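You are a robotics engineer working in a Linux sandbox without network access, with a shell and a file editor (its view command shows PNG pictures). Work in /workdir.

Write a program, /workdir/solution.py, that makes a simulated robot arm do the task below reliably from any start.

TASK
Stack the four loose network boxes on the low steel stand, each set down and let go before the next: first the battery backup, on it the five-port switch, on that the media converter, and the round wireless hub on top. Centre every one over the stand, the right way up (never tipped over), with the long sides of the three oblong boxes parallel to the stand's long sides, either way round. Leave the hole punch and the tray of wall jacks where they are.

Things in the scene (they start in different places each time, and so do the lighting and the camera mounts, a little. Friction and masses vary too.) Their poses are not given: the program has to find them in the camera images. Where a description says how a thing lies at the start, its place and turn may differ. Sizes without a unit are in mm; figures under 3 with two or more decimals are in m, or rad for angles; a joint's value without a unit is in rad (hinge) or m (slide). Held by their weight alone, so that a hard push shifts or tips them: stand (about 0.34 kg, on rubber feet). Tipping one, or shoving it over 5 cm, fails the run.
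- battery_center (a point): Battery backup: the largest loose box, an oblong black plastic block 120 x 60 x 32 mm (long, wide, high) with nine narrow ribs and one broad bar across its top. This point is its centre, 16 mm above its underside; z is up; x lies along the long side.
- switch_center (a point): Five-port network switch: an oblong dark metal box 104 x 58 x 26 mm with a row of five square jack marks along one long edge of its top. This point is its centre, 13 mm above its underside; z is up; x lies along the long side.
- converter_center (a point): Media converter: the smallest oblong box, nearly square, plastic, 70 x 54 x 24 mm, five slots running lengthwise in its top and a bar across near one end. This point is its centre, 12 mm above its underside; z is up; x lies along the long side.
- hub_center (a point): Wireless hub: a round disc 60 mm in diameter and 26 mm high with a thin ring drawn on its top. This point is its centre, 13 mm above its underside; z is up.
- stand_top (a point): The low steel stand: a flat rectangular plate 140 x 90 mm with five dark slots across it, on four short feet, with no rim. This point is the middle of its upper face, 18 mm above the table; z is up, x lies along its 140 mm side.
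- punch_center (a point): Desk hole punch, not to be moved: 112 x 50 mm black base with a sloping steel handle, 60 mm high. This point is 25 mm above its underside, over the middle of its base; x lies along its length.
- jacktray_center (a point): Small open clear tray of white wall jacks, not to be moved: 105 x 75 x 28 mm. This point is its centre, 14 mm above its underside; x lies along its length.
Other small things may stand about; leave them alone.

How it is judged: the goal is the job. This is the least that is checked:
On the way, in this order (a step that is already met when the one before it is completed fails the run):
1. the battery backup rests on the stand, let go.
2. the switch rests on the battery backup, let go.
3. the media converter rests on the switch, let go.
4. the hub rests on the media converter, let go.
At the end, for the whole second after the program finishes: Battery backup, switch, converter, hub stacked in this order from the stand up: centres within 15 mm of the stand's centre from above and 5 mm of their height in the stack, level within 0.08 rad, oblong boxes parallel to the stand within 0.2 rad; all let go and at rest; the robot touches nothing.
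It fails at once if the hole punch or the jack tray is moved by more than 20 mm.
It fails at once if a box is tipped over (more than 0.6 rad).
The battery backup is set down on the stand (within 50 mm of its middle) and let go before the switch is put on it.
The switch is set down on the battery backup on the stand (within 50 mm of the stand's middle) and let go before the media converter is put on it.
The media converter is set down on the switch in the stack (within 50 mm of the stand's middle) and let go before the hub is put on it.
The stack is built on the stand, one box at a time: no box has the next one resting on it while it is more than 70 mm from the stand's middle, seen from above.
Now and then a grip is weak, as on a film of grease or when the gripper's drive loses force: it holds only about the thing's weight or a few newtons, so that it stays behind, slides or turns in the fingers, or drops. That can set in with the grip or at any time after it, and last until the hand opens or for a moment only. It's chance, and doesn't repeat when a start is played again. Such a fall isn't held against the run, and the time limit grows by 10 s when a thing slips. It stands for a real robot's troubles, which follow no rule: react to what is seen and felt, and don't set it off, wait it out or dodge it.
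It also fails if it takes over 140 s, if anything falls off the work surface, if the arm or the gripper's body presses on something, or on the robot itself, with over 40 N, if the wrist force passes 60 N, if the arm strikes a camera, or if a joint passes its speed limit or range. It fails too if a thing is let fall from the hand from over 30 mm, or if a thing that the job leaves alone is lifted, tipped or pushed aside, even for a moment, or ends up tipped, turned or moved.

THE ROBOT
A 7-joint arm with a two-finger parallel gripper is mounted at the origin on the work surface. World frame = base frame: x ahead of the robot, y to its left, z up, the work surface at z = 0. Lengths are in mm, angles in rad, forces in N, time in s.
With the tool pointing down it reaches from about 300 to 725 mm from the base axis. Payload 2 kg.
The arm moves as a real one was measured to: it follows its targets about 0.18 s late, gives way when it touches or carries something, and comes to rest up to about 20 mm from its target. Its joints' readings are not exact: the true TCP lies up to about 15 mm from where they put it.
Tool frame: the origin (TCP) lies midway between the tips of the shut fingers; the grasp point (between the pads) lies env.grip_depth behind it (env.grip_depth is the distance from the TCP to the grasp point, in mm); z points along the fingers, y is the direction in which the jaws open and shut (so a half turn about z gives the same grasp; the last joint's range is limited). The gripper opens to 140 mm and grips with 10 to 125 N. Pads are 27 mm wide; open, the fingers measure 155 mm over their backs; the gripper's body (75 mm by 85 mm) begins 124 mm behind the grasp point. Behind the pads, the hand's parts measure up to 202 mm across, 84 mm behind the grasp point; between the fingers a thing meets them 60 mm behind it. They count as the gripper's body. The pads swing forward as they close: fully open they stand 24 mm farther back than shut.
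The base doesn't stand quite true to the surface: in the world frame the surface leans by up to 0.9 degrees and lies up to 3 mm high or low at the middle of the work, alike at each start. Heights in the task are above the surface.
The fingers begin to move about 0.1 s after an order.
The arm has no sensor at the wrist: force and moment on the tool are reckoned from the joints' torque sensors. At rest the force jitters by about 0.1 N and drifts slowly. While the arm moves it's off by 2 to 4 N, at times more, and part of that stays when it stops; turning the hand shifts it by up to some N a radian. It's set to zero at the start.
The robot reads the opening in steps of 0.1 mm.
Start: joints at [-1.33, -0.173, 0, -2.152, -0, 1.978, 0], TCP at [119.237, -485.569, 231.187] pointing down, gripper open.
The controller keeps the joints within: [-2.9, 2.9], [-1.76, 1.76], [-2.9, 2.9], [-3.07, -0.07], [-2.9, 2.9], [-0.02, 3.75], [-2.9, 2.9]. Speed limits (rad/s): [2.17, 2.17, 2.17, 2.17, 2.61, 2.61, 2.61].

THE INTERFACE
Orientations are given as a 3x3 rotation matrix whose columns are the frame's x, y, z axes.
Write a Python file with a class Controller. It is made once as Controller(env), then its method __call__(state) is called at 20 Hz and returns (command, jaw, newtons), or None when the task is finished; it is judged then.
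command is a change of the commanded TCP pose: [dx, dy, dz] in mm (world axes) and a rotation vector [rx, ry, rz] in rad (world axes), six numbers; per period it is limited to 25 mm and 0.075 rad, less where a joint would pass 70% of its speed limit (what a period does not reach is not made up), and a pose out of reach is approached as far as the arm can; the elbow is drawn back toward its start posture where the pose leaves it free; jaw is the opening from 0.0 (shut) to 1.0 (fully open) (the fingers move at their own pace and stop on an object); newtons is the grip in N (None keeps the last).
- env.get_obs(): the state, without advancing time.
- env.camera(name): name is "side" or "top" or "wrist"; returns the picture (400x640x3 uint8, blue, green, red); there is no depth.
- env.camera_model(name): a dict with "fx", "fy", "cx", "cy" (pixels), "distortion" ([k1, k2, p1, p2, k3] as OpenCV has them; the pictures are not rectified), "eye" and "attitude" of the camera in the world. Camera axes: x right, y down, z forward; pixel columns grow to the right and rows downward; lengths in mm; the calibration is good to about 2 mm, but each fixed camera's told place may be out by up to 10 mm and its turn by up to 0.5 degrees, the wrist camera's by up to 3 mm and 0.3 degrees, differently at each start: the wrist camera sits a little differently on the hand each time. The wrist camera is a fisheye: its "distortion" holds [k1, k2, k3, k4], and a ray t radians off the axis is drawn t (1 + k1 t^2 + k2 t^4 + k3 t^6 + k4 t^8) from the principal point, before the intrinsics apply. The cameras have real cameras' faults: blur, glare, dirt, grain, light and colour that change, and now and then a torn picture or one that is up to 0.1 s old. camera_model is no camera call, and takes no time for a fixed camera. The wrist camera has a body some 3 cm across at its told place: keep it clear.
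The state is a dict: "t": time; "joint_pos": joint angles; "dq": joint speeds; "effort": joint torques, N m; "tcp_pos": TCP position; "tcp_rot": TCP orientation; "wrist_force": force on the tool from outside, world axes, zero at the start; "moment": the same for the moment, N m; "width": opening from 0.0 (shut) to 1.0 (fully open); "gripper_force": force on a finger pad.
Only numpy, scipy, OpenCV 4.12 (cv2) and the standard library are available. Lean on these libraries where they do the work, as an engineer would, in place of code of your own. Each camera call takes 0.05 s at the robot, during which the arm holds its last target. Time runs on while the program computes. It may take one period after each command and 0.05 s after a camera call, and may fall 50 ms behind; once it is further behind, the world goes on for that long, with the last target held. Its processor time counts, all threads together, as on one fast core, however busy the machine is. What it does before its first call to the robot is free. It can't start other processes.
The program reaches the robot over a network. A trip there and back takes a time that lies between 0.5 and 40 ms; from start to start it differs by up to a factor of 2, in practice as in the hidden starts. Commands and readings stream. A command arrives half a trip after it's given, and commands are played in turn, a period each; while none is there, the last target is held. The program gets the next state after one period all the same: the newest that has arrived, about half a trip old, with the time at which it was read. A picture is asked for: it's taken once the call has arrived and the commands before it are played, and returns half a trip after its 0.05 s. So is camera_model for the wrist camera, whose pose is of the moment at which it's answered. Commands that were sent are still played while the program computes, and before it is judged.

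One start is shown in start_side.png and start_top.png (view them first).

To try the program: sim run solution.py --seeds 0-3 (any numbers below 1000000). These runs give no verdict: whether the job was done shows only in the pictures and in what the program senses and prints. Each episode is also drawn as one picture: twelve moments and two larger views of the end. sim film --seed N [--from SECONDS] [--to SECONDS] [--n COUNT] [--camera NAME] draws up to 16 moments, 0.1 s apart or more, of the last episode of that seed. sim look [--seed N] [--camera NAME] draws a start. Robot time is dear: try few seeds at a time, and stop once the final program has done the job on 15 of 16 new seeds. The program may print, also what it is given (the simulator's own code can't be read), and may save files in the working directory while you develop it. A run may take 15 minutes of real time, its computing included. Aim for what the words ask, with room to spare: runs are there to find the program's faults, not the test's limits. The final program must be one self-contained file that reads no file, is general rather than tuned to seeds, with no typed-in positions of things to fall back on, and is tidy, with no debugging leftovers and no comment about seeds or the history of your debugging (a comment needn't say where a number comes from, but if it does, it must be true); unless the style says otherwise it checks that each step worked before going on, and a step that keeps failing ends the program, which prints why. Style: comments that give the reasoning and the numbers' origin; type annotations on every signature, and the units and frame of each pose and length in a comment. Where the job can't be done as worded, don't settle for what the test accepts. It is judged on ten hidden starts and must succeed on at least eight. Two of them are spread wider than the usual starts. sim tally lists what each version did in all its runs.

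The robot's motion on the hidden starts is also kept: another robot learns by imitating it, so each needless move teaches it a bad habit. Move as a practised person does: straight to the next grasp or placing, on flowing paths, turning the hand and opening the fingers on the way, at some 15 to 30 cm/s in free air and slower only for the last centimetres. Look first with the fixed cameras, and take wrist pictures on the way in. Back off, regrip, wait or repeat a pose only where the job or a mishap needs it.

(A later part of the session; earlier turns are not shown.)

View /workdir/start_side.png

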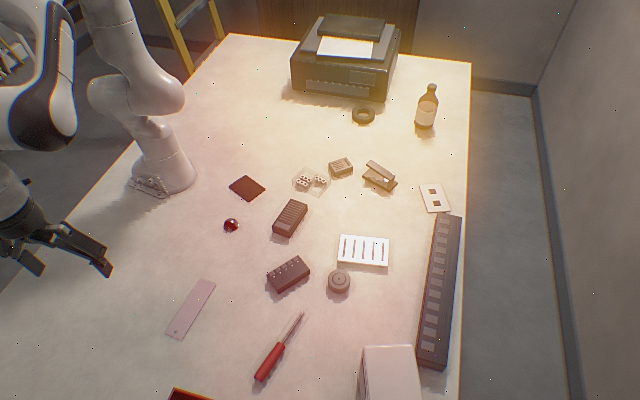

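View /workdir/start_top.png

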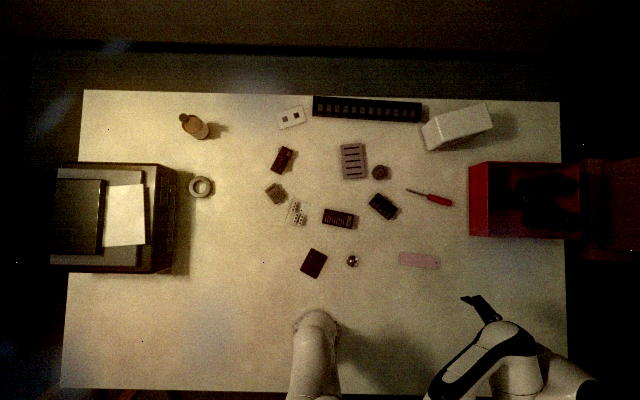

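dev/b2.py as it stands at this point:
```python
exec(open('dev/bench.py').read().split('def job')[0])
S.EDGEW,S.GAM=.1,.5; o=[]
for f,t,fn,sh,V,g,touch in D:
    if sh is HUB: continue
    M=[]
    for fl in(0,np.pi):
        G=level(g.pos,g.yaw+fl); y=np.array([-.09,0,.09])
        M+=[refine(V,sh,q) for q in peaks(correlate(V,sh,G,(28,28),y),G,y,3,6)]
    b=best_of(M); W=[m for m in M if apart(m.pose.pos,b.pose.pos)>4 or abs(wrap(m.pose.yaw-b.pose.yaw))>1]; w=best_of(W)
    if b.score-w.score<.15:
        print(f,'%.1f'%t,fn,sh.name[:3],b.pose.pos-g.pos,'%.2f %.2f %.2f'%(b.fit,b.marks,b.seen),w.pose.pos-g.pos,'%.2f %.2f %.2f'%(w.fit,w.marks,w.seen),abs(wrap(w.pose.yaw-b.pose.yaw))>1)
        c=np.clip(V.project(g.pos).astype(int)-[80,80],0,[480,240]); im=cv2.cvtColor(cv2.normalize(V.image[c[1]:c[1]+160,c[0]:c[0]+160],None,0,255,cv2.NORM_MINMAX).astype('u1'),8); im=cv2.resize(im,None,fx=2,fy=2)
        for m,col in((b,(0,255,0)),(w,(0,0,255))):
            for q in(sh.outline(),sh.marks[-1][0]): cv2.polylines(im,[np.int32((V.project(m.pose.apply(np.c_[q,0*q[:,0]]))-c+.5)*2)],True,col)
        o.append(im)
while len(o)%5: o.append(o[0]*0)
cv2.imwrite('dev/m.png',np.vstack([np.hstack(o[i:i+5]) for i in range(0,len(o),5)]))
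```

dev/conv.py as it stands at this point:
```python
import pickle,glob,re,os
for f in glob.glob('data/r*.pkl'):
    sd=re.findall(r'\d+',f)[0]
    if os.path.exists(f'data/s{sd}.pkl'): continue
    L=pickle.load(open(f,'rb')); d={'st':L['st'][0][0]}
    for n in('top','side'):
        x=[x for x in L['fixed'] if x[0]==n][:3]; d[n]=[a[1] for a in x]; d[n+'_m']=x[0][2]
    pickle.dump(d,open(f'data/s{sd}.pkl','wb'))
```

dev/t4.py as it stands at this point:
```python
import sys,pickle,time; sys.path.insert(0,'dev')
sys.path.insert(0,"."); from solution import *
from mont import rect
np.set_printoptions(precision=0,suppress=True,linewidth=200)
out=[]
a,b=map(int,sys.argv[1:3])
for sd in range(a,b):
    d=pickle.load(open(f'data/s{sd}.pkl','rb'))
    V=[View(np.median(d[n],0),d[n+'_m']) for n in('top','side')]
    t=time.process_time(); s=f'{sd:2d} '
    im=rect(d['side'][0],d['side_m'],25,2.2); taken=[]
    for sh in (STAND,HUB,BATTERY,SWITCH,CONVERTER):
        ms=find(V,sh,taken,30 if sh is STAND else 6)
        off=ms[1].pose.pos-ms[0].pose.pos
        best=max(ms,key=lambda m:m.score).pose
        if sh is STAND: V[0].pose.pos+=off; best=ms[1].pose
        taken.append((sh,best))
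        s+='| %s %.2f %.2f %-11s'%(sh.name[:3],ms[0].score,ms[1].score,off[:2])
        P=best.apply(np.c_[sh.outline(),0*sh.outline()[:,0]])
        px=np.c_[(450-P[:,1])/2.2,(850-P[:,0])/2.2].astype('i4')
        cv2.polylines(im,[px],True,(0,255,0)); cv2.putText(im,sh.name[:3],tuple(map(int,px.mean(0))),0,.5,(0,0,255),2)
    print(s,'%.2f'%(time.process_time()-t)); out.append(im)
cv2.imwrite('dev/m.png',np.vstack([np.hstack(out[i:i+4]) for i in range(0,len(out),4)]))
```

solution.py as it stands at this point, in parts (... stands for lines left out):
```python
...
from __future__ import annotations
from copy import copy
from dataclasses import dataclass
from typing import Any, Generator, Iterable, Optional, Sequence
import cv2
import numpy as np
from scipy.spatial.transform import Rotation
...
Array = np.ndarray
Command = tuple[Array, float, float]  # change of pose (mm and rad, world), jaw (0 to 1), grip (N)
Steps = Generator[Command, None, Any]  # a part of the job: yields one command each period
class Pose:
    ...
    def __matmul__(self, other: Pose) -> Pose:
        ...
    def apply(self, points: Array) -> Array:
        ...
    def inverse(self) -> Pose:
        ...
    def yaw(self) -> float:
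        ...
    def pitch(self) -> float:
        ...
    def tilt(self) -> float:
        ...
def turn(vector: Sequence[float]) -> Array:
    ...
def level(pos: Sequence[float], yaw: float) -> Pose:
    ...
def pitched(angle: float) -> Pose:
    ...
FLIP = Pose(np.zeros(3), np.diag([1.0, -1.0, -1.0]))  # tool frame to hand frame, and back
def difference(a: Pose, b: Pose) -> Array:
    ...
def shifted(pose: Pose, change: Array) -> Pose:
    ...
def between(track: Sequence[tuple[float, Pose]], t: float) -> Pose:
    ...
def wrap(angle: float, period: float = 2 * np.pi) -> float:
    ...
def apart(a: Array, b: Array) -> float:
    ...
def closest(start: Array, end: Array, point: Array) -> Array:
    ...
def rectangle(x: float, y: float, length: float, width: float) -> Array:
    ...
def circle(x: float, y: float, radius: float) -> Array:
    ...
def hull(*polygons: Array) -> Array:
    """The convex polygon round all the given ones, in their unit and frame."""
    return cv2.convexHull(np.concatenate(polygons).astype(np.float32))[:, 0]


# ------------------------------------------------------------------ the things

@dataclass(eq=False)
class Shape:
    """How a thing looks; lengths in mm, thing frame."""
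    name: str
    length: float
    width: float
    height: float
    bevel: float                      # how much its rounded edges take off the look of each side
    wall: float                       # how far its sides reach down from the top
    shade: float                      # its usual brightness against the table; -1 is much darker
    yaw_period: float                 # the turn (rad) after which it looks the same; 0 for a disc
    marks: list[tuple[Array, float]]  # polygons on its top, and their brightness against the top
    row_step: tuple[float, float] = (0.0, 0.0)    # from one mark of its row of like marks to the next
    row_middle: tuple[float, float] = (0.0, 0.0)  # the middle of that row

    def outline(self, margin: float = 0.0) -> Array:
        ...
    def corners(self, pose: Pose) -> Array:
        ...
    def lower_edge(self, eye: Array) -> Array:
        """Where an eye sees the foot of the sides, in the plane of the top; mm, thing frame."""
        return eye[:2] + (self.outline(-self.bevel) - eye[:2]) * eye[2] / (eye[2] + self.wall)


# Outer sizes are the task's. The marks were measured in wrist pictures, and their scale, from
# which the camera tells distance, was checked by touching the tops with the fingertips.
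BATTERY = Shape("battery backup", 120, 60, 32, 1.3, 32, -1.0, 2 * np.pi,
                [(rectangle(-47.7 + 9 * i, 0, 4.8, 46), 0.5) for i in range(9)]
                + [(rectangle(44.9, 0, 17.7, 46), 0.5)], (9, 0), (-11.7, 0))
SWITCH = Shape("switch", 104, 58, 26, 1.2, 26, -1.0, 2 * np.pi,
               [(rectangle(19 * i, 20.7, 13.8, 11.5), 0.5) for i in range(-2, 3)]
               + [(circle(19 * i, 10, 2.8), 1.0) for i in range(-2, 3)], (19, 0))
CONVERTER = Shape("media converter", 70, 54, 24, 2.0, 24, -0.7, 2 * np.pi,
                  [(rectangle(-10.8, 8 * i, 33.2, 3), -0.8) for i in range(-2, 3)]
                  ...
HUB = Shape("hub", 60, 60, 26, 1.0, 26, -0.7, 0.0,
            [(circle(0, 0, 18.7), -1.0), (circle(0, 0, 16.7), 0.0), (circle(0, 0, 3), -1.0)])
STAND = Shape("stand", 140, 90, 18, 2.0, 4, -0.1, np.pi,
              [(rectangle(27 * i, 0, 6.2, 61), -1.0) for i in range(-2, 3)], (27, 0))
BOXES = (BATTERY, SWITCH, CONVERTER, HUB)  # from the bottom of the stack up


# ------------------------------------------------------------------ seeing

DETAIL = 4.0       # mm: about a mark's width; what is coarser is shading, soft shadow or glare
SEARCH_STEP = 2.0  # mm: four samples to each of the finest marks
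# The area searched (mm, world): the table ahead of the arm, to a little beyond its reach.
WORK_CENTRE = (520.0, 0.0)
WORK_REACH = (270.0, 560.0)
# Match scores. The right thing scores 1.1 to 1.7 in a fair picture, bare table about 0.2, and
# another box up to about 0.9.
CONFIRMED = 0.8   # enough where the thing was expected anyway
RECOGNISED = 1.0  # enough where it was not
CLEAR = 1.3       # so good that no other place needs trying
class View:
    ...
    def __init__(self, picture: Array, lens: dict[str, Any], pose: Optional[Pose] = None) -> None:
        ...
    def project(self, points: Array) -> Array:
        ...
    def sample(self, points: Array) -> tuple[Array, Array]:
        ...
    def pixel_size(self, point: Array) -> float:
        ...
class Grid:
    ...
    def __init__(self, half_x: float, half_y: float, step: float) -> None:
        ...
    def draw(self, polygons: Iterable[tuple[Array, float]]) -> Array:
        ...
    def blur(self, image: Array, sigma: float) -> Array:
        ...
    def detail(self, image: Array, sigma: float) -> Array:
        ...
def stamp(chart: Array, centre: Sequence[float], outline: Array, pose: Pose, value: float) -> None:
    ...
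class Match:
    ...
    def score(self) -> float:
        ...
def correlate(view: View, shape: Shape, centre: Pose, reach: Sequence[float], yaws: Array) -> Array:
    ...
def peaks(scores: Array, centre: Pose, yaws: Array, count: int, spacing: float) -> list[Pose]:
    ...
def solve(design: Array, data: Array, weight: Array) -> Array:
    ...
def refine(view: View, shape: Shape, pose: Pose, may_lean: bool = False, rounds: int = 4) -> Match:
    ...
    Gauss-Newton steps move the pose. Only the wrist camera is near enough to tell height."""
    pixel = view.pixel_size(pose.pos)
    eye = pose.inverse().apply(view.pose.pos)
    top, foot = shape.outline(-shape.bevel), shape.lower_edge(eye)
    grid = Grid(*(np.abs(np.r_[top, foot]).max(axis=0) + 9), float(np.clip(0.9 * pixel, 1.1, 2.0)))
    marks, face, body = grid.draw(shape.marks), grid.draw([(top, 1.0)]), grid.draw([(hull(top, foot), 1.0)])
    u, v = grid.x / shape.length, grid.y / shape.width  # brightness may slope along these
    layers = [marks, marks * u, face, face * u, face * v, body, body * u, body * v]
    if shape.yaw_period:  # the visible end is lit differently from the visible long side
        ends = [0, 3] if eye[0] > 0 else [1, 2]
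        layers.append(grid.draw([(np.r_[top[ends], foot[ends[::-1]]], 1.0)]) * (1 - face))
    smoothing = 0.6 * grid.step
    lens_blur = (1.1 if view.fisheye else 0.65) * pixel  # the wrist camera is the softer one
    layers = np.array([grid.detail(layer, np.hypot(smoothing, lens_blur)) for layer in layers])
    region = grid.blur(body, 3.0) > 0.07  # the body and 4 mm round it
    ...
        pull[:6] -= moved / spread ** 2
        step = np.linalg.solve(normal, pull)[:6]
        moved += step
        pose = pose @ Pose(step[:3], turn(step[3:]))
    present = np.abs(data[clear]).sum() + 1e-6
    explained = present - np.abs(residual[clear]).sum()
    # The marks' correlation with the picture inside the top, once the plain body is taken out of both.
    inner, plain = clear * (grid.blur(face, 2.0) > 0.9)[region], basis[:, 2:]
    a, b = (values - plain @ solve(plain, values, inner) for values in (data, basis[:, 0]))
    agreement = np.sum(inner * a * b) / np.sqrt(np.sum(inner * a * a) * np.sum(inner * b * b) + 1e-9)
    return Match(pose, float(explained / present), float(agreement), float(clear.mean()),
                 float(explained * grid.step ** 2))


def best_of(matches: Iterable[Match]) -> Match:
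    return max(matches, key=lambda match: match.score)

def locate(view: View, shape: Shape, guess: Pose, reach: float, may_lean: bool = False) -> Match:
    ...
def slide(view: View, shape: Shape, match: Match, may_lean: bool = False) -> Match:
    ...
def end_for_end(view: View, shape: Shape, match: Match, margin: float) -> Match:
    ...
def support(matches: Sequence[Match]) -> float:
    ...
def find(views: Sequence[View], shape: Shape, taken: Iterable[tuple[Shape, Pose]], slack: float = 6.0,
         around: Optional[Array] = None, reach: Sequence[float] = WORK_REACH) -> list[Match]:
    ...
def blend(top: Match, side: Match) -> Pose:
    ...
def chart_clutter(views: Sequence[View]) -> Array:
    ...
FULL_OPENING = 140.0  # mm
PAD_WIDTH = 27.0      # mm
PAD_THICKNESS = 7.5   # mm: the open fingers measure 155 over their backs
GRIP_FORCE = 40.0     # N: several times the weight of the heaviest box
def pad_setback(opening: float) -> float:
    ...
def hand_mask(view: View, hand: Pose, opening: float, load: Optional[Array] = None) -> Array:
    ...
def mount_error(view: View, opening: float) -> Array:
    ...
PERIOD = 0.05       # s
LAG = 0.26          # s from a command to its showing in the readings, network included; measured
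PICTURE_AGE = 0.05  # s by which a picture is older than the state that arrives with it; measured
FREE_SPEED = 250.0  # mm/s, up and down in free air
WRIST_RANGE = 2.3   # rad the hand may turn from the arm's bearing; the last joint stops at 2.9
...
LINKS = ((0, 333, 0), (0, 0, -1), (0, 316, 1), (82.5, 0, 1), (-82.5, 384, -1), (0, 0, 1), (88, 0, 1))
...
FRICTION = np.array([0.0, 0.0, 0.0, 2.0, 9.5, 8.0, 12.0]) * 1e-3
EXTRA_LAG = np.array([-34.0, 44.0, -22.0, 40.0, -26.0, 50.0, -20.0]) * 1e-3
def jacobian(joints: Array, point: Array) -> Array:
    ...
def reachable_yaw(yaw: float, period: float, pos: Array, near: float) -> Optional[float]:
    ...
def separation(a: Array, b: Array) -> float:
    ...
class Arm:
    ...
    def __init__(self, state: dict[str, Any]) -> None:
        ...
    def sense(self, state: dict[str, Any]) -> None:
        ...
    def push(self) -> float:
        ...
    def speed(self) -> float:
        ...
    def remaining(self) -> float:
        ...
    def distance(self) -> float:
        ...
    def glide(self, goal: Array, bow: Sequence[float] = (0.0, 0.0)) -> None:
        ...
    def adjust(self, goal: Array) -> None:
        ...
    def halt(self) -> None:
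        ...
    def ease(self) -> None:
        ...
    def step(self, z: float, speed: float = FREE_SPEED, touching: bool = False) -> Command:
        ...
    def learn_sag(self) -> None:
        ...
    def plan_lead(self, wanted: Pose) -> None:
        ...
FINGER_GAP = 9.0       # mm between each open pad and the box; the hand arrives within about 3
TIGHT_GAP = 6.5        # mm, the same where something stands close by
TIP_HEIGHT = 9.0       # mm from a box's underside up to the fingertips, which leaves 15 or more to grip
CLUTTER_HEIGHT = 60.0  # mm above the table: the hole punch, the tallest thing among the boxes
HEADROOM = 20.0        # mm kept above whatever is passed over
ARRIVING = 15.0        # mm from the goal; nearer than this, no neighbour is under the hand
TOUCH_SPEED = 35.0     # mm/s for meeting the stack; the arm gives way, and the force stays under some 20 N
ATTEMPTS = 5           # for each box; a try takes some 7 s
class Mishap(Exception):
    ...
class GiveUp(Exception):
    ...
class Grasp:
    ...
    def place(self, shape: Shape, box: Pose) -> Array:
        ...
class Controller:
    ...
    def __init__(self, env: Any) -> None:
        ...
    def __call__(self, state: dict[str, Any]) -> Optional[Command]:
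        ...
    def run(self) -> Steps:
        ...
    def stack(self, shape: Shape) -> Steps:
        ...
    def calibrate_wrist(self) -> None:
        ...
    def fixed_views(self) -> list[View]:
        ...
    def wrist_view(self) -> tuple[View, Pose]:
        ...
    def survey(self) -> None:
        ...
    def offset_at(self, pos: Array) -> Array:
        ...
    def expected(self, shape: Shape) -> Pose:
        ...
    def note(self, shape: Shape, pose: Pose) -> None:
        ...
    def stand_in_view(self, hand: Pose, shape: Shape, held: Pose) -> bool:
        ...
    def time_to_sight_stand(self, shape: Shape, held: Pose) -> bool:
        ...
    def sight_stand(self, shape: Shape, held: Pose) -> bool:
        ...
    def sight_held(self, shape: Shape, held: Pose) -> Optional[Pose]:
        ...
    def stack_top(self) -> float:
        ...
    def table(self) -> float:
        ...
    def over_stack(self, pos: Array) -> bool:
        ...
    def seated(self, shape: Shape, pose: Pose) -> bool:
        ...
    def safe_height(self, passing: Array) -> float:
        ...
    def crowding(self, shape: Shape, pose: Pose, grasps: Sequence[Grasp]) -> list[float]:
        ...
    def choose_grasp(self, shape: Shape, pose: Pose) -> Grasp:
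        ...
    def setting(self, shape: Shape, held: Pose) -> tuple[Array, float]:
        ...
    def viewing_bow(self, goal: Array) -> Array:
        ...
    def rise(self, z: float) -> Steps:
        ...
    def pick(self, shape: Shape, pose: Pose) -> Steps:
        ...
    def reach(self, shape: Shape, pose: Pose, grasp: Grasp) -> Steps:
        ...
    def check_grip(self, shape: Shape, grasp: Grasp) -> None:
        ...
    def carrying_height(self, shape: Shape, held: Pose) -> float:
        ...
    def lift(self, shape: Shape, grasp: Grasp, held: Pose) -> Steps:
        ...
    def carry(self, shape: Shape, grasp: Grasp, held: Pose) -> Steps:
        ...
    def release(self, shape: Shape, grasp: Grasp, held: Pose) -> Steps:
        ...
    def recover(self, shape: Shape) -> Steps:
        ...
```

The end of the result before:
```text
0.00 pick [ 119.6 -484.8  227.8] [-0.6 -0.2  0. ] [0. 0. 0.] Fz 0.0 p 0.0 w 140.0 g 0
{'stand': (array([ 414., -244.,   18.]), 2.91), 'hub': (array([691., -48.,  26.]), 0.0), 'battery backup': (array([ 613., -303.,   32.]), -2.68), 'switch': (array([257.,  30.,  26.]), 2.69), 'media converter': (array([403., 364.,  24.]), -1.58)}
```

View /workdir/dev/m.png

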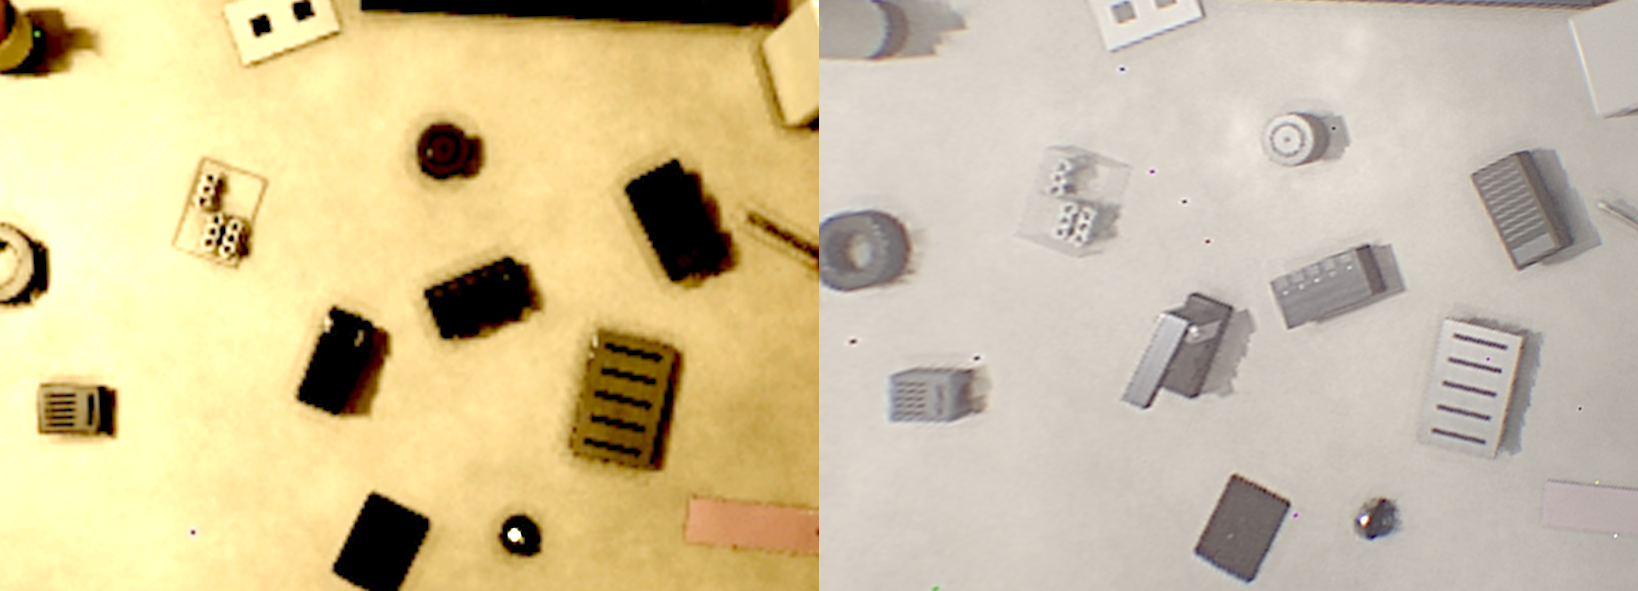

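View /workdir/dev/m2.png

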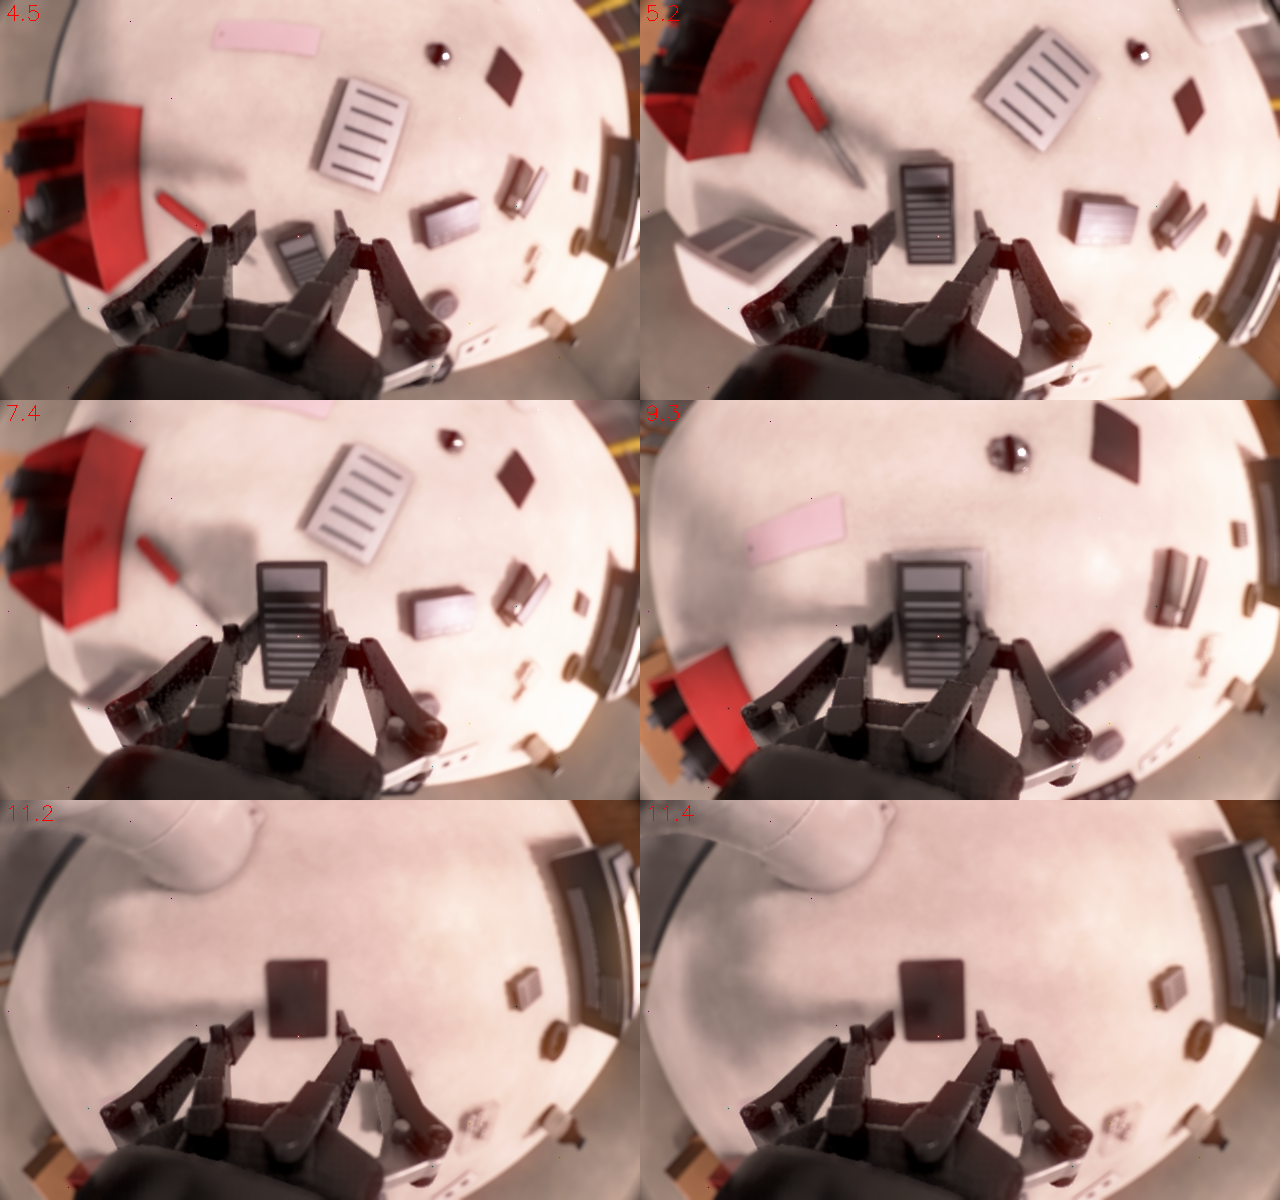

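```bash
cd /workdir && python3 - <<'E'
import pickle,numpy as np
T=pickle.load(open('data/truth_fixed.pkl','rb'))
for n in {k[1] for k in T}:
    P=np.array([v[0] for k,v in T.items() if k[1]==n and k!=(24,'switch')]); r=np.hypot(P[:,0],P[:,1])
    print(n,np.sort(r)[[0,1,-2,-1]].round(),P.min(0).round(),P.max(0).round(), np.sort([max(v[2]) for k,v in T.items() if k[1]==n])[:6].round(2))
import sys; sys.path.insert(0,'.')
from solution import *
d=pickle.load(open('data/s24.pkl','rb'))
V=[View(np.median(d[n],0),d[n+'_m']) for n in('top','side')]
for v in V:
  for y in(1.95,1.95-np.pi):
    m=locate(v,SWITCH,level([528,-72,26],y),20); print(m.pose.pos,m.pose.yaw,m.fit,m.marks)
  m=locate(v,SWITCH,level([257,30,26],2.69),10); print('card',m.pose.pos,m.pose.yaw,m.fit,m.marks)
E
```

```text
hub [417. 427. 700. 718.] [ 373. -400.   26.] [710. 414.  26.] [0.97 1.18 1.23 1.26 1.27 1.27]
stand [421. 426. 709. 715.] [ 353. -424.   18.] [705. 449.  18.] [1.26 1.3  1.33 1.33 1.35 1.36]
switch [425. 430. 709. 721.] [ 363. -366.   26.] [706. 439.  26.] [0.76 0.81 0.94 1.   1.03 1.04]
media converter [417. 425. 691. 695.] [ 351. -406.   24.] [679. 423.  24.] [1.04 1.04 1.04 1.07 1.11 1.13]
battery backup [419. 429. 710. 722.] [ 314. -431.   32.] [699. 415.  32.] [0.78 0.79 1.01 1.11 1.12 1.16]
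[525.43389628 -73.93130946  26.00002204] 1.958990180635743 0.41812607645988464 0.011212480530724902
[525.47168391 -73.93443094  26.00002237] -1.1821171320396264 0.4216434359550476 0.28324894176072113
card [254.16073522  38.26774878  26.00004853] 2.6878525446484067 0.551557183265686 0.2589875648217246
[537.92451355 -60.58396393  25.99998475] 1.931070345497442 0.04616324603557587 0.31006304707078897
[ 533.4171176  -101.83850734   25.99995687] -1.188564105577456 0.3330320119857788 0.5300529209021162
card [222.27530136  48.02615451  26.00000454] 2.6173510833301927 0.006370161194354296 0.17907443438867868
```

```bash
cd /workdir && python3 - <<'E'
s=open('solution.py').read()
def R(a,b):
    global s
    assert s.count(a)==1,(s.count(a),a); s=s.replace(a,b)
R('''    row_middle: tuple[float, float] = (0.0, 0.0)  # the middle of that row
''','''    row_middle: tuple[float, float] = (0.0, 0.0)  # the middle of that row
    lamps: int = 0  # how many of the last marks are lamps, which still show when glare drowns the rest
''')
R("for i in range(-2, 3)], (19, 0))","for i in range(-2, 3)], (19, 0), lamps=5)")
R('''    layers = [marks, marks * u, face, face * u, face * v, body, body * u, body * v]
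''','''    patterns = [marks, grid.draw(shape.marks[-shape.lamps:])] if shape.lamps else [marks]
    layers = [*patterns, marks * u, face, face * u, face * v, body, body * u, body * v]
''')
R('''    inner, plain = clear * (grid.blur(face, 2.0) > 0.9)[region], basis[:, 2:]
    a, b = (values - plain @ solve(plain, values, inner) for values in (data, basis[:, 0]))
    agreement = np.sum(inner * a * b) / np.sqrt(np.sum(inner * a * a) * np.sum(inner * b * b) + 1e-9)
''','''    inner, plain = clear * (grid.blur(face, 2.0) > 0.9)[region], basis[:, len(patterns) + 1:]
    columns = np.c_[data, basis[:, :len(patterns)]]
    columns = (columns - plain @ solve(plain, columns, inner)) * inner[:, None]
    columns /= np.linalg.norm(columns, axis=0) + 1e-6
    if shape.lamps:  # the marks may be of any strength, even reversed, so long as the lamps are bright
        shares = solve(columns[:, 1:], columns[:, 0], inner)
        agreement = np.linalg.norm(columns[:, 1:] @ shares) if shares.sum() > 0 < shares[1] else (columns[:,0] @ columns[:,1:]).max()
    else:
        agreement = columns[:, 0] @ columns[:, 1]
''')
open('solution.py','w').write(s)
E
cat > dev/sw2.py <<'E'
import sys,pickle; sys.path.insert(0,'.'); sys.path.insert(0,'dev')
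import solution as N, v10 as O, numpy as np, glob
np.set_printoptions(precision=2,suppress=True,linewidth=220)
d=pickle.load(open('data/s24.pkl','rb'))
for M in (O,N):
  V=[M.View(np.median(d[n],0),d[n+'_m']) for n in('top','side')]
  for v in V:
    for y in(1.95,1.95-np.pi):
      m=M.locate(v,M.SWITCH,M.level([528,-78,26],y),20); print(m.pose.pos,'%.2f %.2f %.2f'%(m.pose.yaw,m.fit,m.marks))
for f in sorted(glob.glob('data/r*.pkl')):
    L=pickle.load(open(f,'rb'))
    for t,fn,n,pic,cam,g,p,sc,clear,v in L['fits']:
        if n=='switch' and fn in('release','reach') and clear.shape==(400,640):
            o=''
            for M in (O,N):
                V=M.View(pic,L['lens'],M.Pose(*cam)); V.clear=clear.astype('f4'); m=M.locate(V,M.SWITCH,M.Pose(*g),22); o+=' | %s %.2f %.2f'%(m.pose.pos-g[0],m.fit,m.marks)
            print(f,'%.1f'%t,fn,o)
E
OMP_NUM_THREADS=1 python3 dev/sw2.py
```

```text
[525.39 -73.91  26.  ] 1.96 0.42 0.01
[525.45 -73.91  26.  ] -1.18 0.42 0.28
[537.95 -60.59  26.  ] 1.93 0.05 0.31
[ 528.44 -103.83   26.  ] -1.27 0.25 0.12
[525.4  -73.92  26.  ] 1.96 0.42 0.01
[525.36 -73.82  26.  ] -1.18 0.43 0.29
[537.74 -60.5   26.  ] 1.93 0.05 0.31
[ 528.47 -103.76   26.  ] -1.27 0.25 0.13
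data/r1.pkl 19.5 release  | [ 3.04 -3.34 -5.4 ] 0.32 -0.00 | [ 3.07 -3.34 -5.41] 0.32 -0.00
data/r15.pkl 14.2 reach  | [ 2.79  6.4  -2.62] 0.63 0.91 | [ 2.83  6.38 -2.72] 0.63 0.91
data/r15.pkl 19.2 release  | [ 3.82  0.09 -2.62] 0.45 0.88 | [ 3.73  0.11 -2.36] 0.45 0.87
data/r2.pkl 16.3 release  | [-1.48 -0.12  0.04] 0.57 0.92 | [-1.5  -0.1   0.14] 0.57 0.92
data/r20.pkl 13.0 reach  | [-3.89 -2.7   1.42] 0.64 0.93 | [-3.89 -2.69  1.47] 0.66 0.93
data/r20.pkl 17.7 release  | [ 0.98  0.45 -0.87] 0.48 0.90 | [ 0.95  0.49 -0.77] 0.48 0.90
data/r21.pkl 11.7 reach  | [-0.85  0.22  2.39] 0.33 0.59 | [-0.87  0.21  2.45] 0.33 0.59
data/r21.pkl 15.9 release  | [1.37 0.73 1.11] 0.46 0.91 | [1.37 0.72 1.12] 0.47 0.91
data/r22.pkl 10.6 reach  | [ 2.24  1.16 -1.4 ] 0.43 0.86 | [ 2.04  1.01 -0.73] 0.45 0.89
data/r22.pkl 14.9 release  | [ 1.12 -0.15  0.72] 0.46 0.88 | [ 1.11 -0.17  0.73] 0.47 0.90
data/r23.pkl 11.6 reach  | [ 2.52 -0.95  0.11] 0.50 0.92 | [ 2.43 -0.86  0.54] 0.52 0.92
data/r23.pkl 16.0 release  | [ 1.92  1.8  -2.97] 0.17 0.72 | [ 1.95  1.78 -3.06] 0.18 0.72
data/r23.pkl 16.2 release  | [ 1.48  1.71 -2.49] 0.17 0.73 | [ 1.49  1.7  -2.52] 0.17 0.73
data/r24.pkl 11.2 reach  | [ 5.27  3.55 12.27] 0.23 0.15 | [0.37 6.05 3.96] 0.38 -0.09
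data/r24.pkl 11.4 reach  | [1.88 6.51 8.15] 0.40 0.07 | [2.24 6.33 8.77] 0.39 0.10
data/r24.pkl 11.8 reach  | [ 1.33  5.37 10.83] 0.37 0.16 | [ 1.44  5.36 10.72] 0.37 0.16
data/r24.pkl 12.0 reach  | [-3.18 -2.74 12.81] 0.27 0.17 | [-3.18 -2.75 12.73] 0.27 0.17
data/r24.pkl 12.2 reach  | [-0.1   6.34  2.25] 0.39 -0.03 | [0.36 6.17 3.04] 0.39 0.02
data/r3.pkl 15.2 release  | [-2.42 -0.06  2.85] 0.52 0.90 | [-2.43 -0.04  2.86] 0.52 0.90
data/r4.pkl 17.6 release  | [-1.64 -0.48  2.46] 0.65 0.96 | [-1.64 -0.49  2.46] 0.65 0.96
data/r5.pkl 19.3 release  | [-1.47  0.01 -1.41] 0.56 0.95 | [-1.49 -0.03 -1.4 ] 0.57 0.95
data/r6.pkl 16.2 reach  | [-3.25 -1.58  2.08] 0.50 0.83 | [-3.26 -1.6   2.06] 0.50 0.83
data/r6.pkl 20.2 release  | [ 1.57 -1.11 -1.47] 0.54 0.93 | [ 1.54 -1.15 -1.4 ] 0.54 0.93
data/r8.pkl 11.8 reach  | [-0.94  2.62 -0.44] 0.65 0.92 | [-1.01  2.65 -0.11] 0.66 0.92
data/r8.pkl 15.9 release  | [ 0.65 -0.24 -0.52] 0.61 0.96 | [ 0.78 -0.37 -0.84] 0.64 0.95
data/r9.pkl 14.7 reach  | [-2.18 -6.49  3.8 ] 0.61 0.94 | [-2.15 -6.49  3.82] 0.62 0.93
data/r9.pkl 18.5 release  | [ 2.15 -0.45 -1.98] 0.55 0.90 | [ 2.18 -0.46 -2.05] 0.56 0.90
```

```bash
cd /workdir && python3 - <<'E'
import sys,pickle; sys.path.insert(0,'.')
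from solution import *
o=[]
def tile(v,P):
    g=Grid(75,50,.35); im=v.sample(P.apply(g.points))[0]; c=np.median(im[100:180,100:330]); im=np.uint8(np.clip((im-c)*350+110,0,255))
    im=cv2.cvtColor(im,cv2.COLOR_GRAY2BGR)
    for q in [SWITCH.outline()]+[m for m,_ in SWITCH.marks[:1]+SWITCH.marks[5:6]]: cv2.polylines(im,[np.int32(q/.35+g.half)],True,(0,255,0))
    o.append(im)
for sd,t0 in((21,11.7),(23,16.0),(22,10.6),(6,16.2),(8,15.9)):
    L=pickle.load(open(f'data/r{sd}.pkl','rb'))
    for t,fn,n,pic,cam,g,p,sc,clear,v in L['fits']:
        if abs(t-t0)<.07 and n=='switch': tile(View(pic,L['lens'],Pose(*cam)),Pose(*p))
d=pickle.load(open('data/s24.pkl','rb')); V=[View(np.median(d[n],0),d[n+'_m']) for n in('top','side')]
tile(V[0],level([525.4,-73.9,26],-1.18)); tile(V[1],level([528,-88,26],-1.18))
T=pickle.load(open('data/truth_fixed.pkl','rb'))
for sd in (9,48):
    d=pickle.load(open(f'data/s{sd}.pkl','rb')); tile(View(np.median(d['side'],0),d['side_m']),level(*T[sd,'switch'][:2]))
cv2.imwrite('dev/m.png',np.vstack([np.hstack(o[i:i+3]) for i in(0,3,6)]))
E
```

View /workdir/dev/m.png

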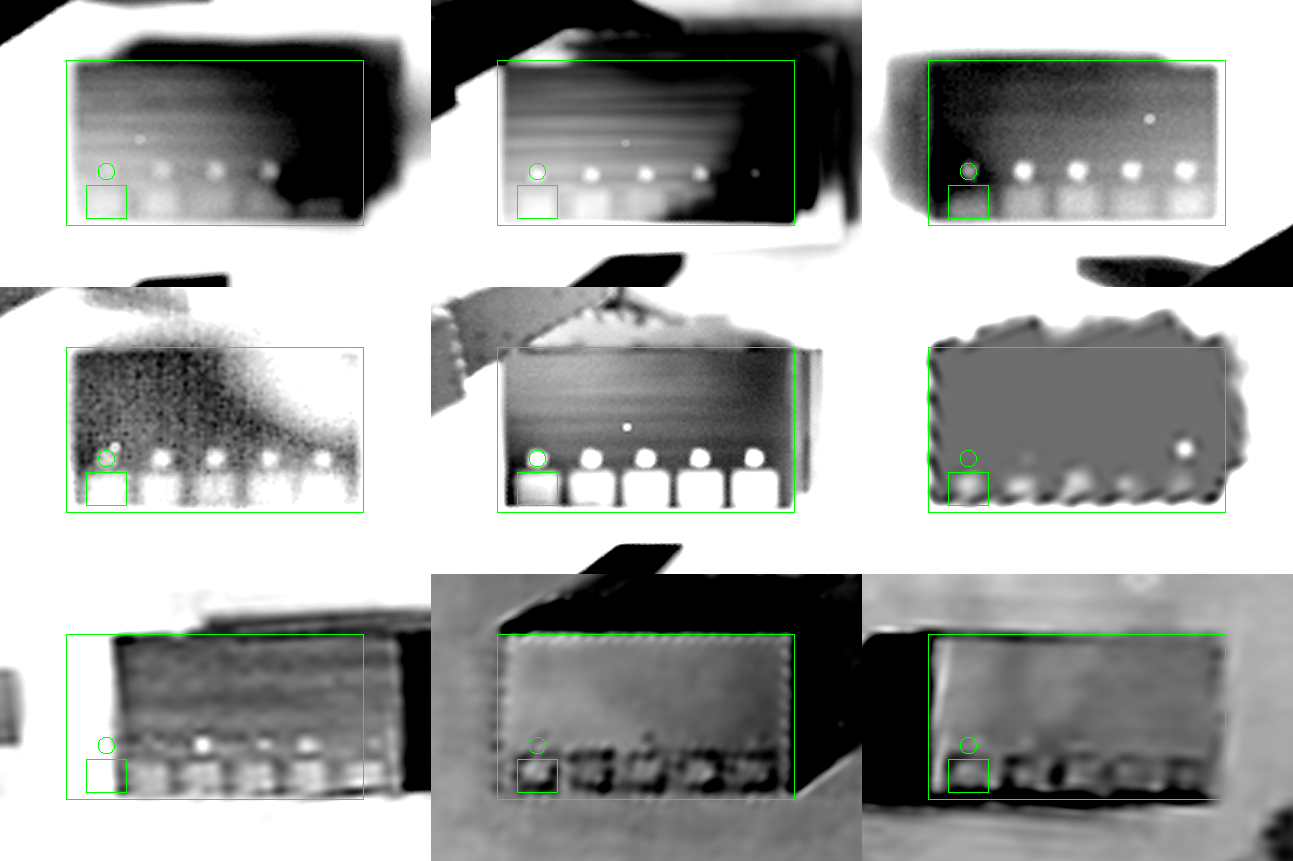

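```bash
cd /workdir && cp dev/v10.py solution.py && python3 - <<'E'
s=open('solution.py').read()
def R(a,b):
    global s
    assert s.count(a)==1,(s.count(a),a); s=s.replace(a,b)
R('''    inner, plain = clear * (grid.blur(face, 2.0) > 0.9)[region], basis[:, 2:]
    a, b = (values - plain @ solve(plain, values, inner) for values in (data, basis[:, 0]))
''','''    inner, plain = clear * (grid.blur(face, 2.0) > 0.9)[region], basis[:, 2:]
    if MODE==1: inner=inner*robust
    if MODE>=2:
        misfit = np.zeros_like(marks); misfit[region] = residual ** 2 * inner
        misfit = grid.blur(misfit, DETAIL*(1 if MODE==2 else 2))[region]
        inner = inner / (1+misfit / (np.median(misfit[inner])+1e-9)) if inner.any() else inner
    a, b = (values - plain @ solve(plain, values, inner) for values in (data, basis[:, 0]))
''')
R("DETAIL = 4.0 ","MODE=0\nDETAIL = 4.0 ")
open('dev/sx.py','w').write(s)
E
cat > dev/b4.py <<'E'
import sys,pickle,glob; sys.path.insert(0,'dev')
import sx as S
from sx import *
from multiprocessing import Pool
np.set_printoptions(precision=2,suppress=True,linewidth=220)
SH={s.name:s for s in BOXES+(STAND,)}; D=[]
for f in sorted(glob.glob('data/r*.pkl')):
    if f=='data/r1.pkl': continue
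    L=pickle.load(open(f,'rb'))
    for t,fn,n,pic,cam,g,p,sc,clear,v in L['fits']:
        if fn in('release','reach','pick') and (clear.shape==(400,640)) and np.hypot(*(cam[0]-g[0])[:2])<110:
            V=View(pic,L['lens'],Pose(*cam)); V.clear=clear.astype('f4'); D.append((f,t,fn,SH[n],V,level(p[0],Pose(*p).yaw),f=='data/r24.pkl' and n=='switch'))
def job(a):
    S.MODE=a; out=f'{a}\n'
    for sh in BOXES:
        R=[];W=[];G=[]
        for f,t,fn,s,V,g,bad in D:
            if s is sh and not bad:
                m=locate(V,sh,g,22); R.append(m.score)
                if sh.yaw_period: G.append(m.score-max(refine(V,sh,m.pose@level([*k*np.array(sh.row_step),0],0)).score for k in(1,-1)))
            else: W.append(max(locate(V,sh,level(g.pos,g.yaw+y),22).score for y in (0,np.pi/2)))
        out+='  %s right %s wrong %s slidegap %s\n'%(sh.name[:3],np.sort(R)[:5],np.sort(W)[-5:],np.sort(G)[:4])
    return out
print(*Pool(4).map(job,[0,1,2,3]))
E
OMP_NUM_THREADS=1 python3 dev/b4.py
```

```text
0
  bat right [1.43 1.51 1.52 1.52 1.54] wrong [1.01 1.01 1.03 1.05 1.05] slidegap [0.43 0.48 0.49 0.49]
  swi right [0.89 0.89 0.91 1.29 1.33] wrong [0.51 0.51 0.53 0.54 0.55] slidegap [0.1  0.12 0.23 0.24]
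  med right [1.3  1.31 1.33 1.33 1.33] wrong [1.04 1.04 1.04 1.06 1.08] slidegap [0.14 0.19 0.22 0.23]
  hub right [1.22 1.29 1.32 1.33 1.34] wrong [0.41 0.41 0.44 0.46 0.47] slidegap []
 1
  bat right [1.47 1.54 1.54 1.55 1.57] wrong [1.06 1.08 1.09 1.09 1.1 ] slidegap [0.33 0.35 0.35 0.35]
  swi right [0.91 0.91 0.98 1.31 1.36] wrong [0.55 0.55 0.61 0.81 0.85] slidegap [0.08 0.1  0.12 0.17]
  med right [1.32 1.35 1.35 1.35 1.36] wrong [1.14 1.15 1.15 1.17 1.18] slidegap [0.1  0.12 0.14 0.14]
  hub right [1.25 1.32 1.35 1.35 1.37] wrong [0.47 0.5  0.5  0.52 0.54] slidegap []
 2
  bat right [1.47 1.55 1.55 1.55 1.56] wrong [1.06 1.06 1.08 1.08 1.09] slidegap [0.28 0.28 0.3  0.3 ]
  swi right [0.88 0.88 0.95 1.28 1.35] wrong [0.52 0.54 0.54 0.6  0.73] slidegap [0.05 0.07 0.09 0.14]
  med right [1.32 1.36 1.36 1.36 1.36] wrong [1.12 1.13 1.13 1.14 1.16] slidegap [0.1  0.11 0.11 0.14]
  hub right [1.25 1.32 1.34 1.35 1.36] wrong [0.43 0.45 0.45 0.46 0.46] slidegap []
 3
  bat right [1.45 1.54 1.54 1.54 1.55] wrong [1.03 1.03 1.04 1.06 1.06] slidegap [0.31 0.32 0.33 0.33]
  swi right [0.88 0.88 0.94 1.28 1.34] wrong [0.48 0.5  0.52 0.53 0.59] slidegap [0.05 0.08 0.1  0.15]
  med right [1.31 1.34 1.35 1.35 1.35] wrong [1.08 1.09 1.1  1.1  1.11] slidegap [0.12 0.14 0.16 0.18]
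  hub right [1.23 1.31 1.33 1.34 1.34] wrong [0.41 0.42 0.43 0.44 0.45] slidegap []
```

```bash
cd /workdir && cat dev/st.py; python3 dev/st.py 22 25.5 28.3 2;python3 dev/st.py 9 29.5 31.8 2
```

```text
import sys,pickle,numpy as np
np.set_printoptions(precision=1,suppress=True,linewidth=200)
L=pickle.load(open(f'data/r{sys.argv[1]}.pkl','rb')); a,b=map(float,sys.argv[2:4]); k=int(sys.argv[4]) if len(sys.argv)>4 else 1
for st,ref,sag,ph,push,c in L['st'][::k]:
    if a<=st['t']<=b: print('%.2f'%st['t'],ph[:4],ref[[0,1,4]],st['tcp_pos']-ref[[0,1,4]],sag[:3],'Fz %.1f p %.1f w %.1f g %.0f'%(st['wrist_force'][2],push,st['width']*140,st['gripper_force']))
25.54 carr [601.9  71.2 149.8] [-13.7  78.9  -5.2] [ 1.7 -1.8 -2.8] Fz -0.1 p 1.0 w 57.4 g 41
25.64 carr [609.1  41.4 149.8] [-14.2  80.5  -3.9] [ 2.  -1.9 -2.9] Fz -1.5 p -0.1 w 57.4 g 41
25.74 carr [616.3  11.5 149.8] [-16.1  81.1  -3.8] [ 2.2 -2.1 -3.1] Fz -1.2 p -0.1 w 57.4 g 41
25.84 carr [623.4 -18.1 149.8] [-19.2  80.7  -3.6] [ 2.3 -2.2 -3.2] Fz -0.5 p 0.9 w 57.4 g 41
25.94 carr [630.4 -47.1 149.8] [-22.8  79.6  -3.1] [ 2.2 -2.4 -3.4] Fz -1.3 p -0.1 w 57.4 g 41
26.04 carr [637.2 -75.2 149.8] [-24.   78.3  -1.9] [ 2.  -2.6 -3.4] Fz 0.3 p 1.3 w 57.4 g 41
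26.14 carr [ 643.7 -102.   149.8] [-23.2  76.3  -0.9] [ 1.8 -2.7 -3.5] Fz -0.2 p 0.8 w 57.4 g 41
26.24 carr [ 649.7 -127.3  149.8] [-22.4  73.6  -0.6] [ 1.7 -2.8 -3.5] Fz -0.8 p 0.2 w 57.4 g 41
26.34 carr [ 655.4 -150.7  149.8] [-21.4  70.1  -0.7] [ 1.5 -2.9 -3.5] Fz -2.8 p -1.9 w 57.4 g 41
26.44 carr [ 660.5 -171.9  149.8] [-20.1  65.5  -1.1] [ 1.3 -2.9 -3.6] Fz -2.2 p -1.4 w 57.4 g 41
26.54 carr [ 665.  -190.6  149.1] [-18.6  60.   -0.8] [ 1.1 -2.9 -3.7] Fz -2.0 p -1.0 w 57.4 g 41
26.64 carr [ 668.8 -206.4  143.9] [-17.   53.4   4.1] [ 0.8 -2.9 -3.8] Fz -1.1 p -0.1 w 57.4 g 41
26.74 carr [ 671.9 -219.1  138.7] [-14.9  45.7   8.7] [ 0.5 -2.8 -3.9] Fz -1.1 p 0.4 w 57.4 g 41
26.93 carr [ 673.7 -228.9  132.6] [-9.2 23.8  7.6] [ 0.1 -2.8 -4.3] Fz -2.3 p -0.8 w 57.4 g 41
27.02 carr [ 674.2 -234.4  128.9] [-7.3 18.6  5.7] [-0.4 -2.7 -4.9] Fz -0.9 p 0.2 w 57.4 g 41
27.12 carr [ 674.2 -235.7  124.1] [-4.9 13.1  6.2] [-1.  -2.7 -6.1] Fz -1.6 p -0.4 w 57.4 g 41
27.23 carr [ 674.2 -235.7  120.3] [-3.2  6.8  7.4] [-1.4 -2.7 -7.1] Fz -1.3 p -0.2 w 57.4 g 41
27.32 carr [ 674.2 -235.7  116.8] [-3.5  1.9  8.1] [-2.1 -2.6 -7.5] Fz -0.2 p 1.3 w 57.4 g 41
27.43 carr [ 674.2 -235.7  113.3] [-4.6 -0.3  8.5] [-3.2 -2.7 -7.7] Fz -1.5 p 0.2 w 57.4 g 41
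27.52 carr [ 674.2 -235.7  109.8] [-5.2 -0.3  9.2] [-4.4 -2.9 -7.8] Fz -0.4 p 1.0 w 57.4 g 41
27.62 carr [ 674.2 -235.7  106.3] [-5.3  1.  10.1] [-4.4 -2.9 -7.8] Fz -1.7 p -0.4 w 57.4 g 41
27.73 rele [ 674.2 -235.7  113.6] [-5.3  2.7  0. ] [-4.4 -2.9 -7.8] Fz 4.1 p 5.2 w 57.4 g 42
27.82 rele [ 674.2 -235.7  113.6] [-4.2  2.8 -0.1] [-4.4 -2.9 -7.8] Fz 2.2 p 3.1 w 57.4 g 42
27.93 rele [ 674.2 -235.7  116.1] [-3.2  2.9 -1.7] [-4.7 -2.2 -6.7] Fz -0.7 p 0.1 w 73.5 g 0
28.11 rele [ 674.2 -235.7  128.6] [ -0.1   3.  -11.2] [-4.7 -1.3 -5.6] Fz -0.3 p 0.4 w 78.0 g 0
28.21 rele [ 674.2 -235.7  149.3] [  1.1   2.5 -30.4] [-4.3 -0.9 -4.7] Fz -0.1 p 0.7 w 78.0 g 0
29.57 carr [ 541.1 -129.4  150.5] [-31.3  77.3  -1.3] [ 0.4 -2.7 -1.1] Fz -1.6 p 0.8 w 57.2 g 41
29.67 carr [ 552.5 -155.   150.5] [-30.6  73.6  -1.2] [ 0.6 -2.8 -1.2] Fz -3.2 p -0.5 w 57.2 g 41
29.77 carr [ 563.1 -179.   150.5] [-29.7  69.8  -1.2] [ 0.7 -2.9 -1.2] Fz -2.3 p 0.4 w 57.2 g 41
29.87 carr [ 572.9 -201.1  150.5] [-28.3  65.6  -1.4] [ 0.7 -3.  -1.3] Fz -1.6 p 1.4 w 57.2 g 41
29.97 carr [ 581.6 -220.7  150.5] [-26.5  60.6  -1.6] [ 0.8 -3.1 -1.4] Fz -3.3 p -0.7 w 57.2 g 41
30.07 carr [ 589.1 -237.6  146.8] [-24.1  54.7   1.8] [ 0.8 -3.1 -1.5] Fz -2.1 p 0.5 w 57.2 g 41
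30.17 carr [ 595.1 -251.3  141.1] [-21.2  47.7   7.1] [ 0.8 -3.1 -1.6] Fz -1.2 p 1.3 w 57.2 g 41
30.27 carr [ 599.8 -261.7  135.4] [-17.5  39.3  10.7] [ 0.8 -3.1 -1.9] Fz -2.1 p 0.3 w 57.2 g 41
30.45 carr [ 602.6 -267.8  134. ] [-10.2  18.4   2.2] [ 0.5 -3.  -2.4] Fz -2.0 p 0.1 w 57.2 g 41
30.55 carr [ 603.3 -269.5  128.8] [-8.  12.3  2.2] [ 0.1 -3.  -3.6] Fz -2.9 p -0.6 w 57.2 g 41
30.65 carr [ 603.3 -269.5  124.5] [-5.3  6.8  4.1] [-0.3 -3.1 -5.1] Fz -1.5 p 0.7 w 57.2 g 41
30.75 carr [ 603.3 -269.5  121. ] [-3.4  2.3  6.5] [-0.8 -3.  -6. ] Fz -1.4 p 0.7 w 57.2 g 41
30.85 carr [ 603.3 -269.5  117.5] [-4.   0.1  7.9] [-1.8 -2.9 -6.4] Fz -1.9 p 0.3 w 57.2 g 41
30.95 carr [ 603.3 -269.5  114. ] [-4.9 -0.1  9.1] [-3.  -3.  -6.3] Fz -1.8 p 0.1 w 57.2 g 41
31.05 carr [ 603.3 -269.5  110.5] [-5.4  0.7 10.2] [-3.6 -3.  -6.3] Fz -2.1 p -0.4 w 57.2 g 41
31.15 carr [ 603.3 -269.5  107. ] [-5.7  2.  10.9] [-3.6 -3.  -6.3] Fz -1.5 p 0.0 w 57.2 g 41
31.25 rele [ 603.3 -269.5  116.7] [-5.   2.2  0.3] [-3.6 -3.  -6.3] Fz -1.6 p 0.1 w 57.2 g 41
31.35 rele [ 603.3 -269.5  116.7] [-4.5  2.1  0.5] [-3.6 -3.  -6.3] Fz -1.6 p 0.0 w 61.2 g 0
31.52 rele [ 603.3 -269.5  124.2] [-1.8  2.6 -5.2] [-4.4 -2.  -4.5] Fz -0.3 p 1.3 w 78.0 g 0
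31.62 rele [ 603.3 -269.5  141.7] [ -0.8   2.9 -21.9] [-4.5 -1.3 -4.1] Fz -1.0 p 0.5 w 78.0 g 0
31.73 rele [ 603.3 -269.5  161.6] [  1.2   2.7 -38.8] [-4.  -0.8 -3.3] Fz -2.8 p -2.2 w 78.0 g 0
```

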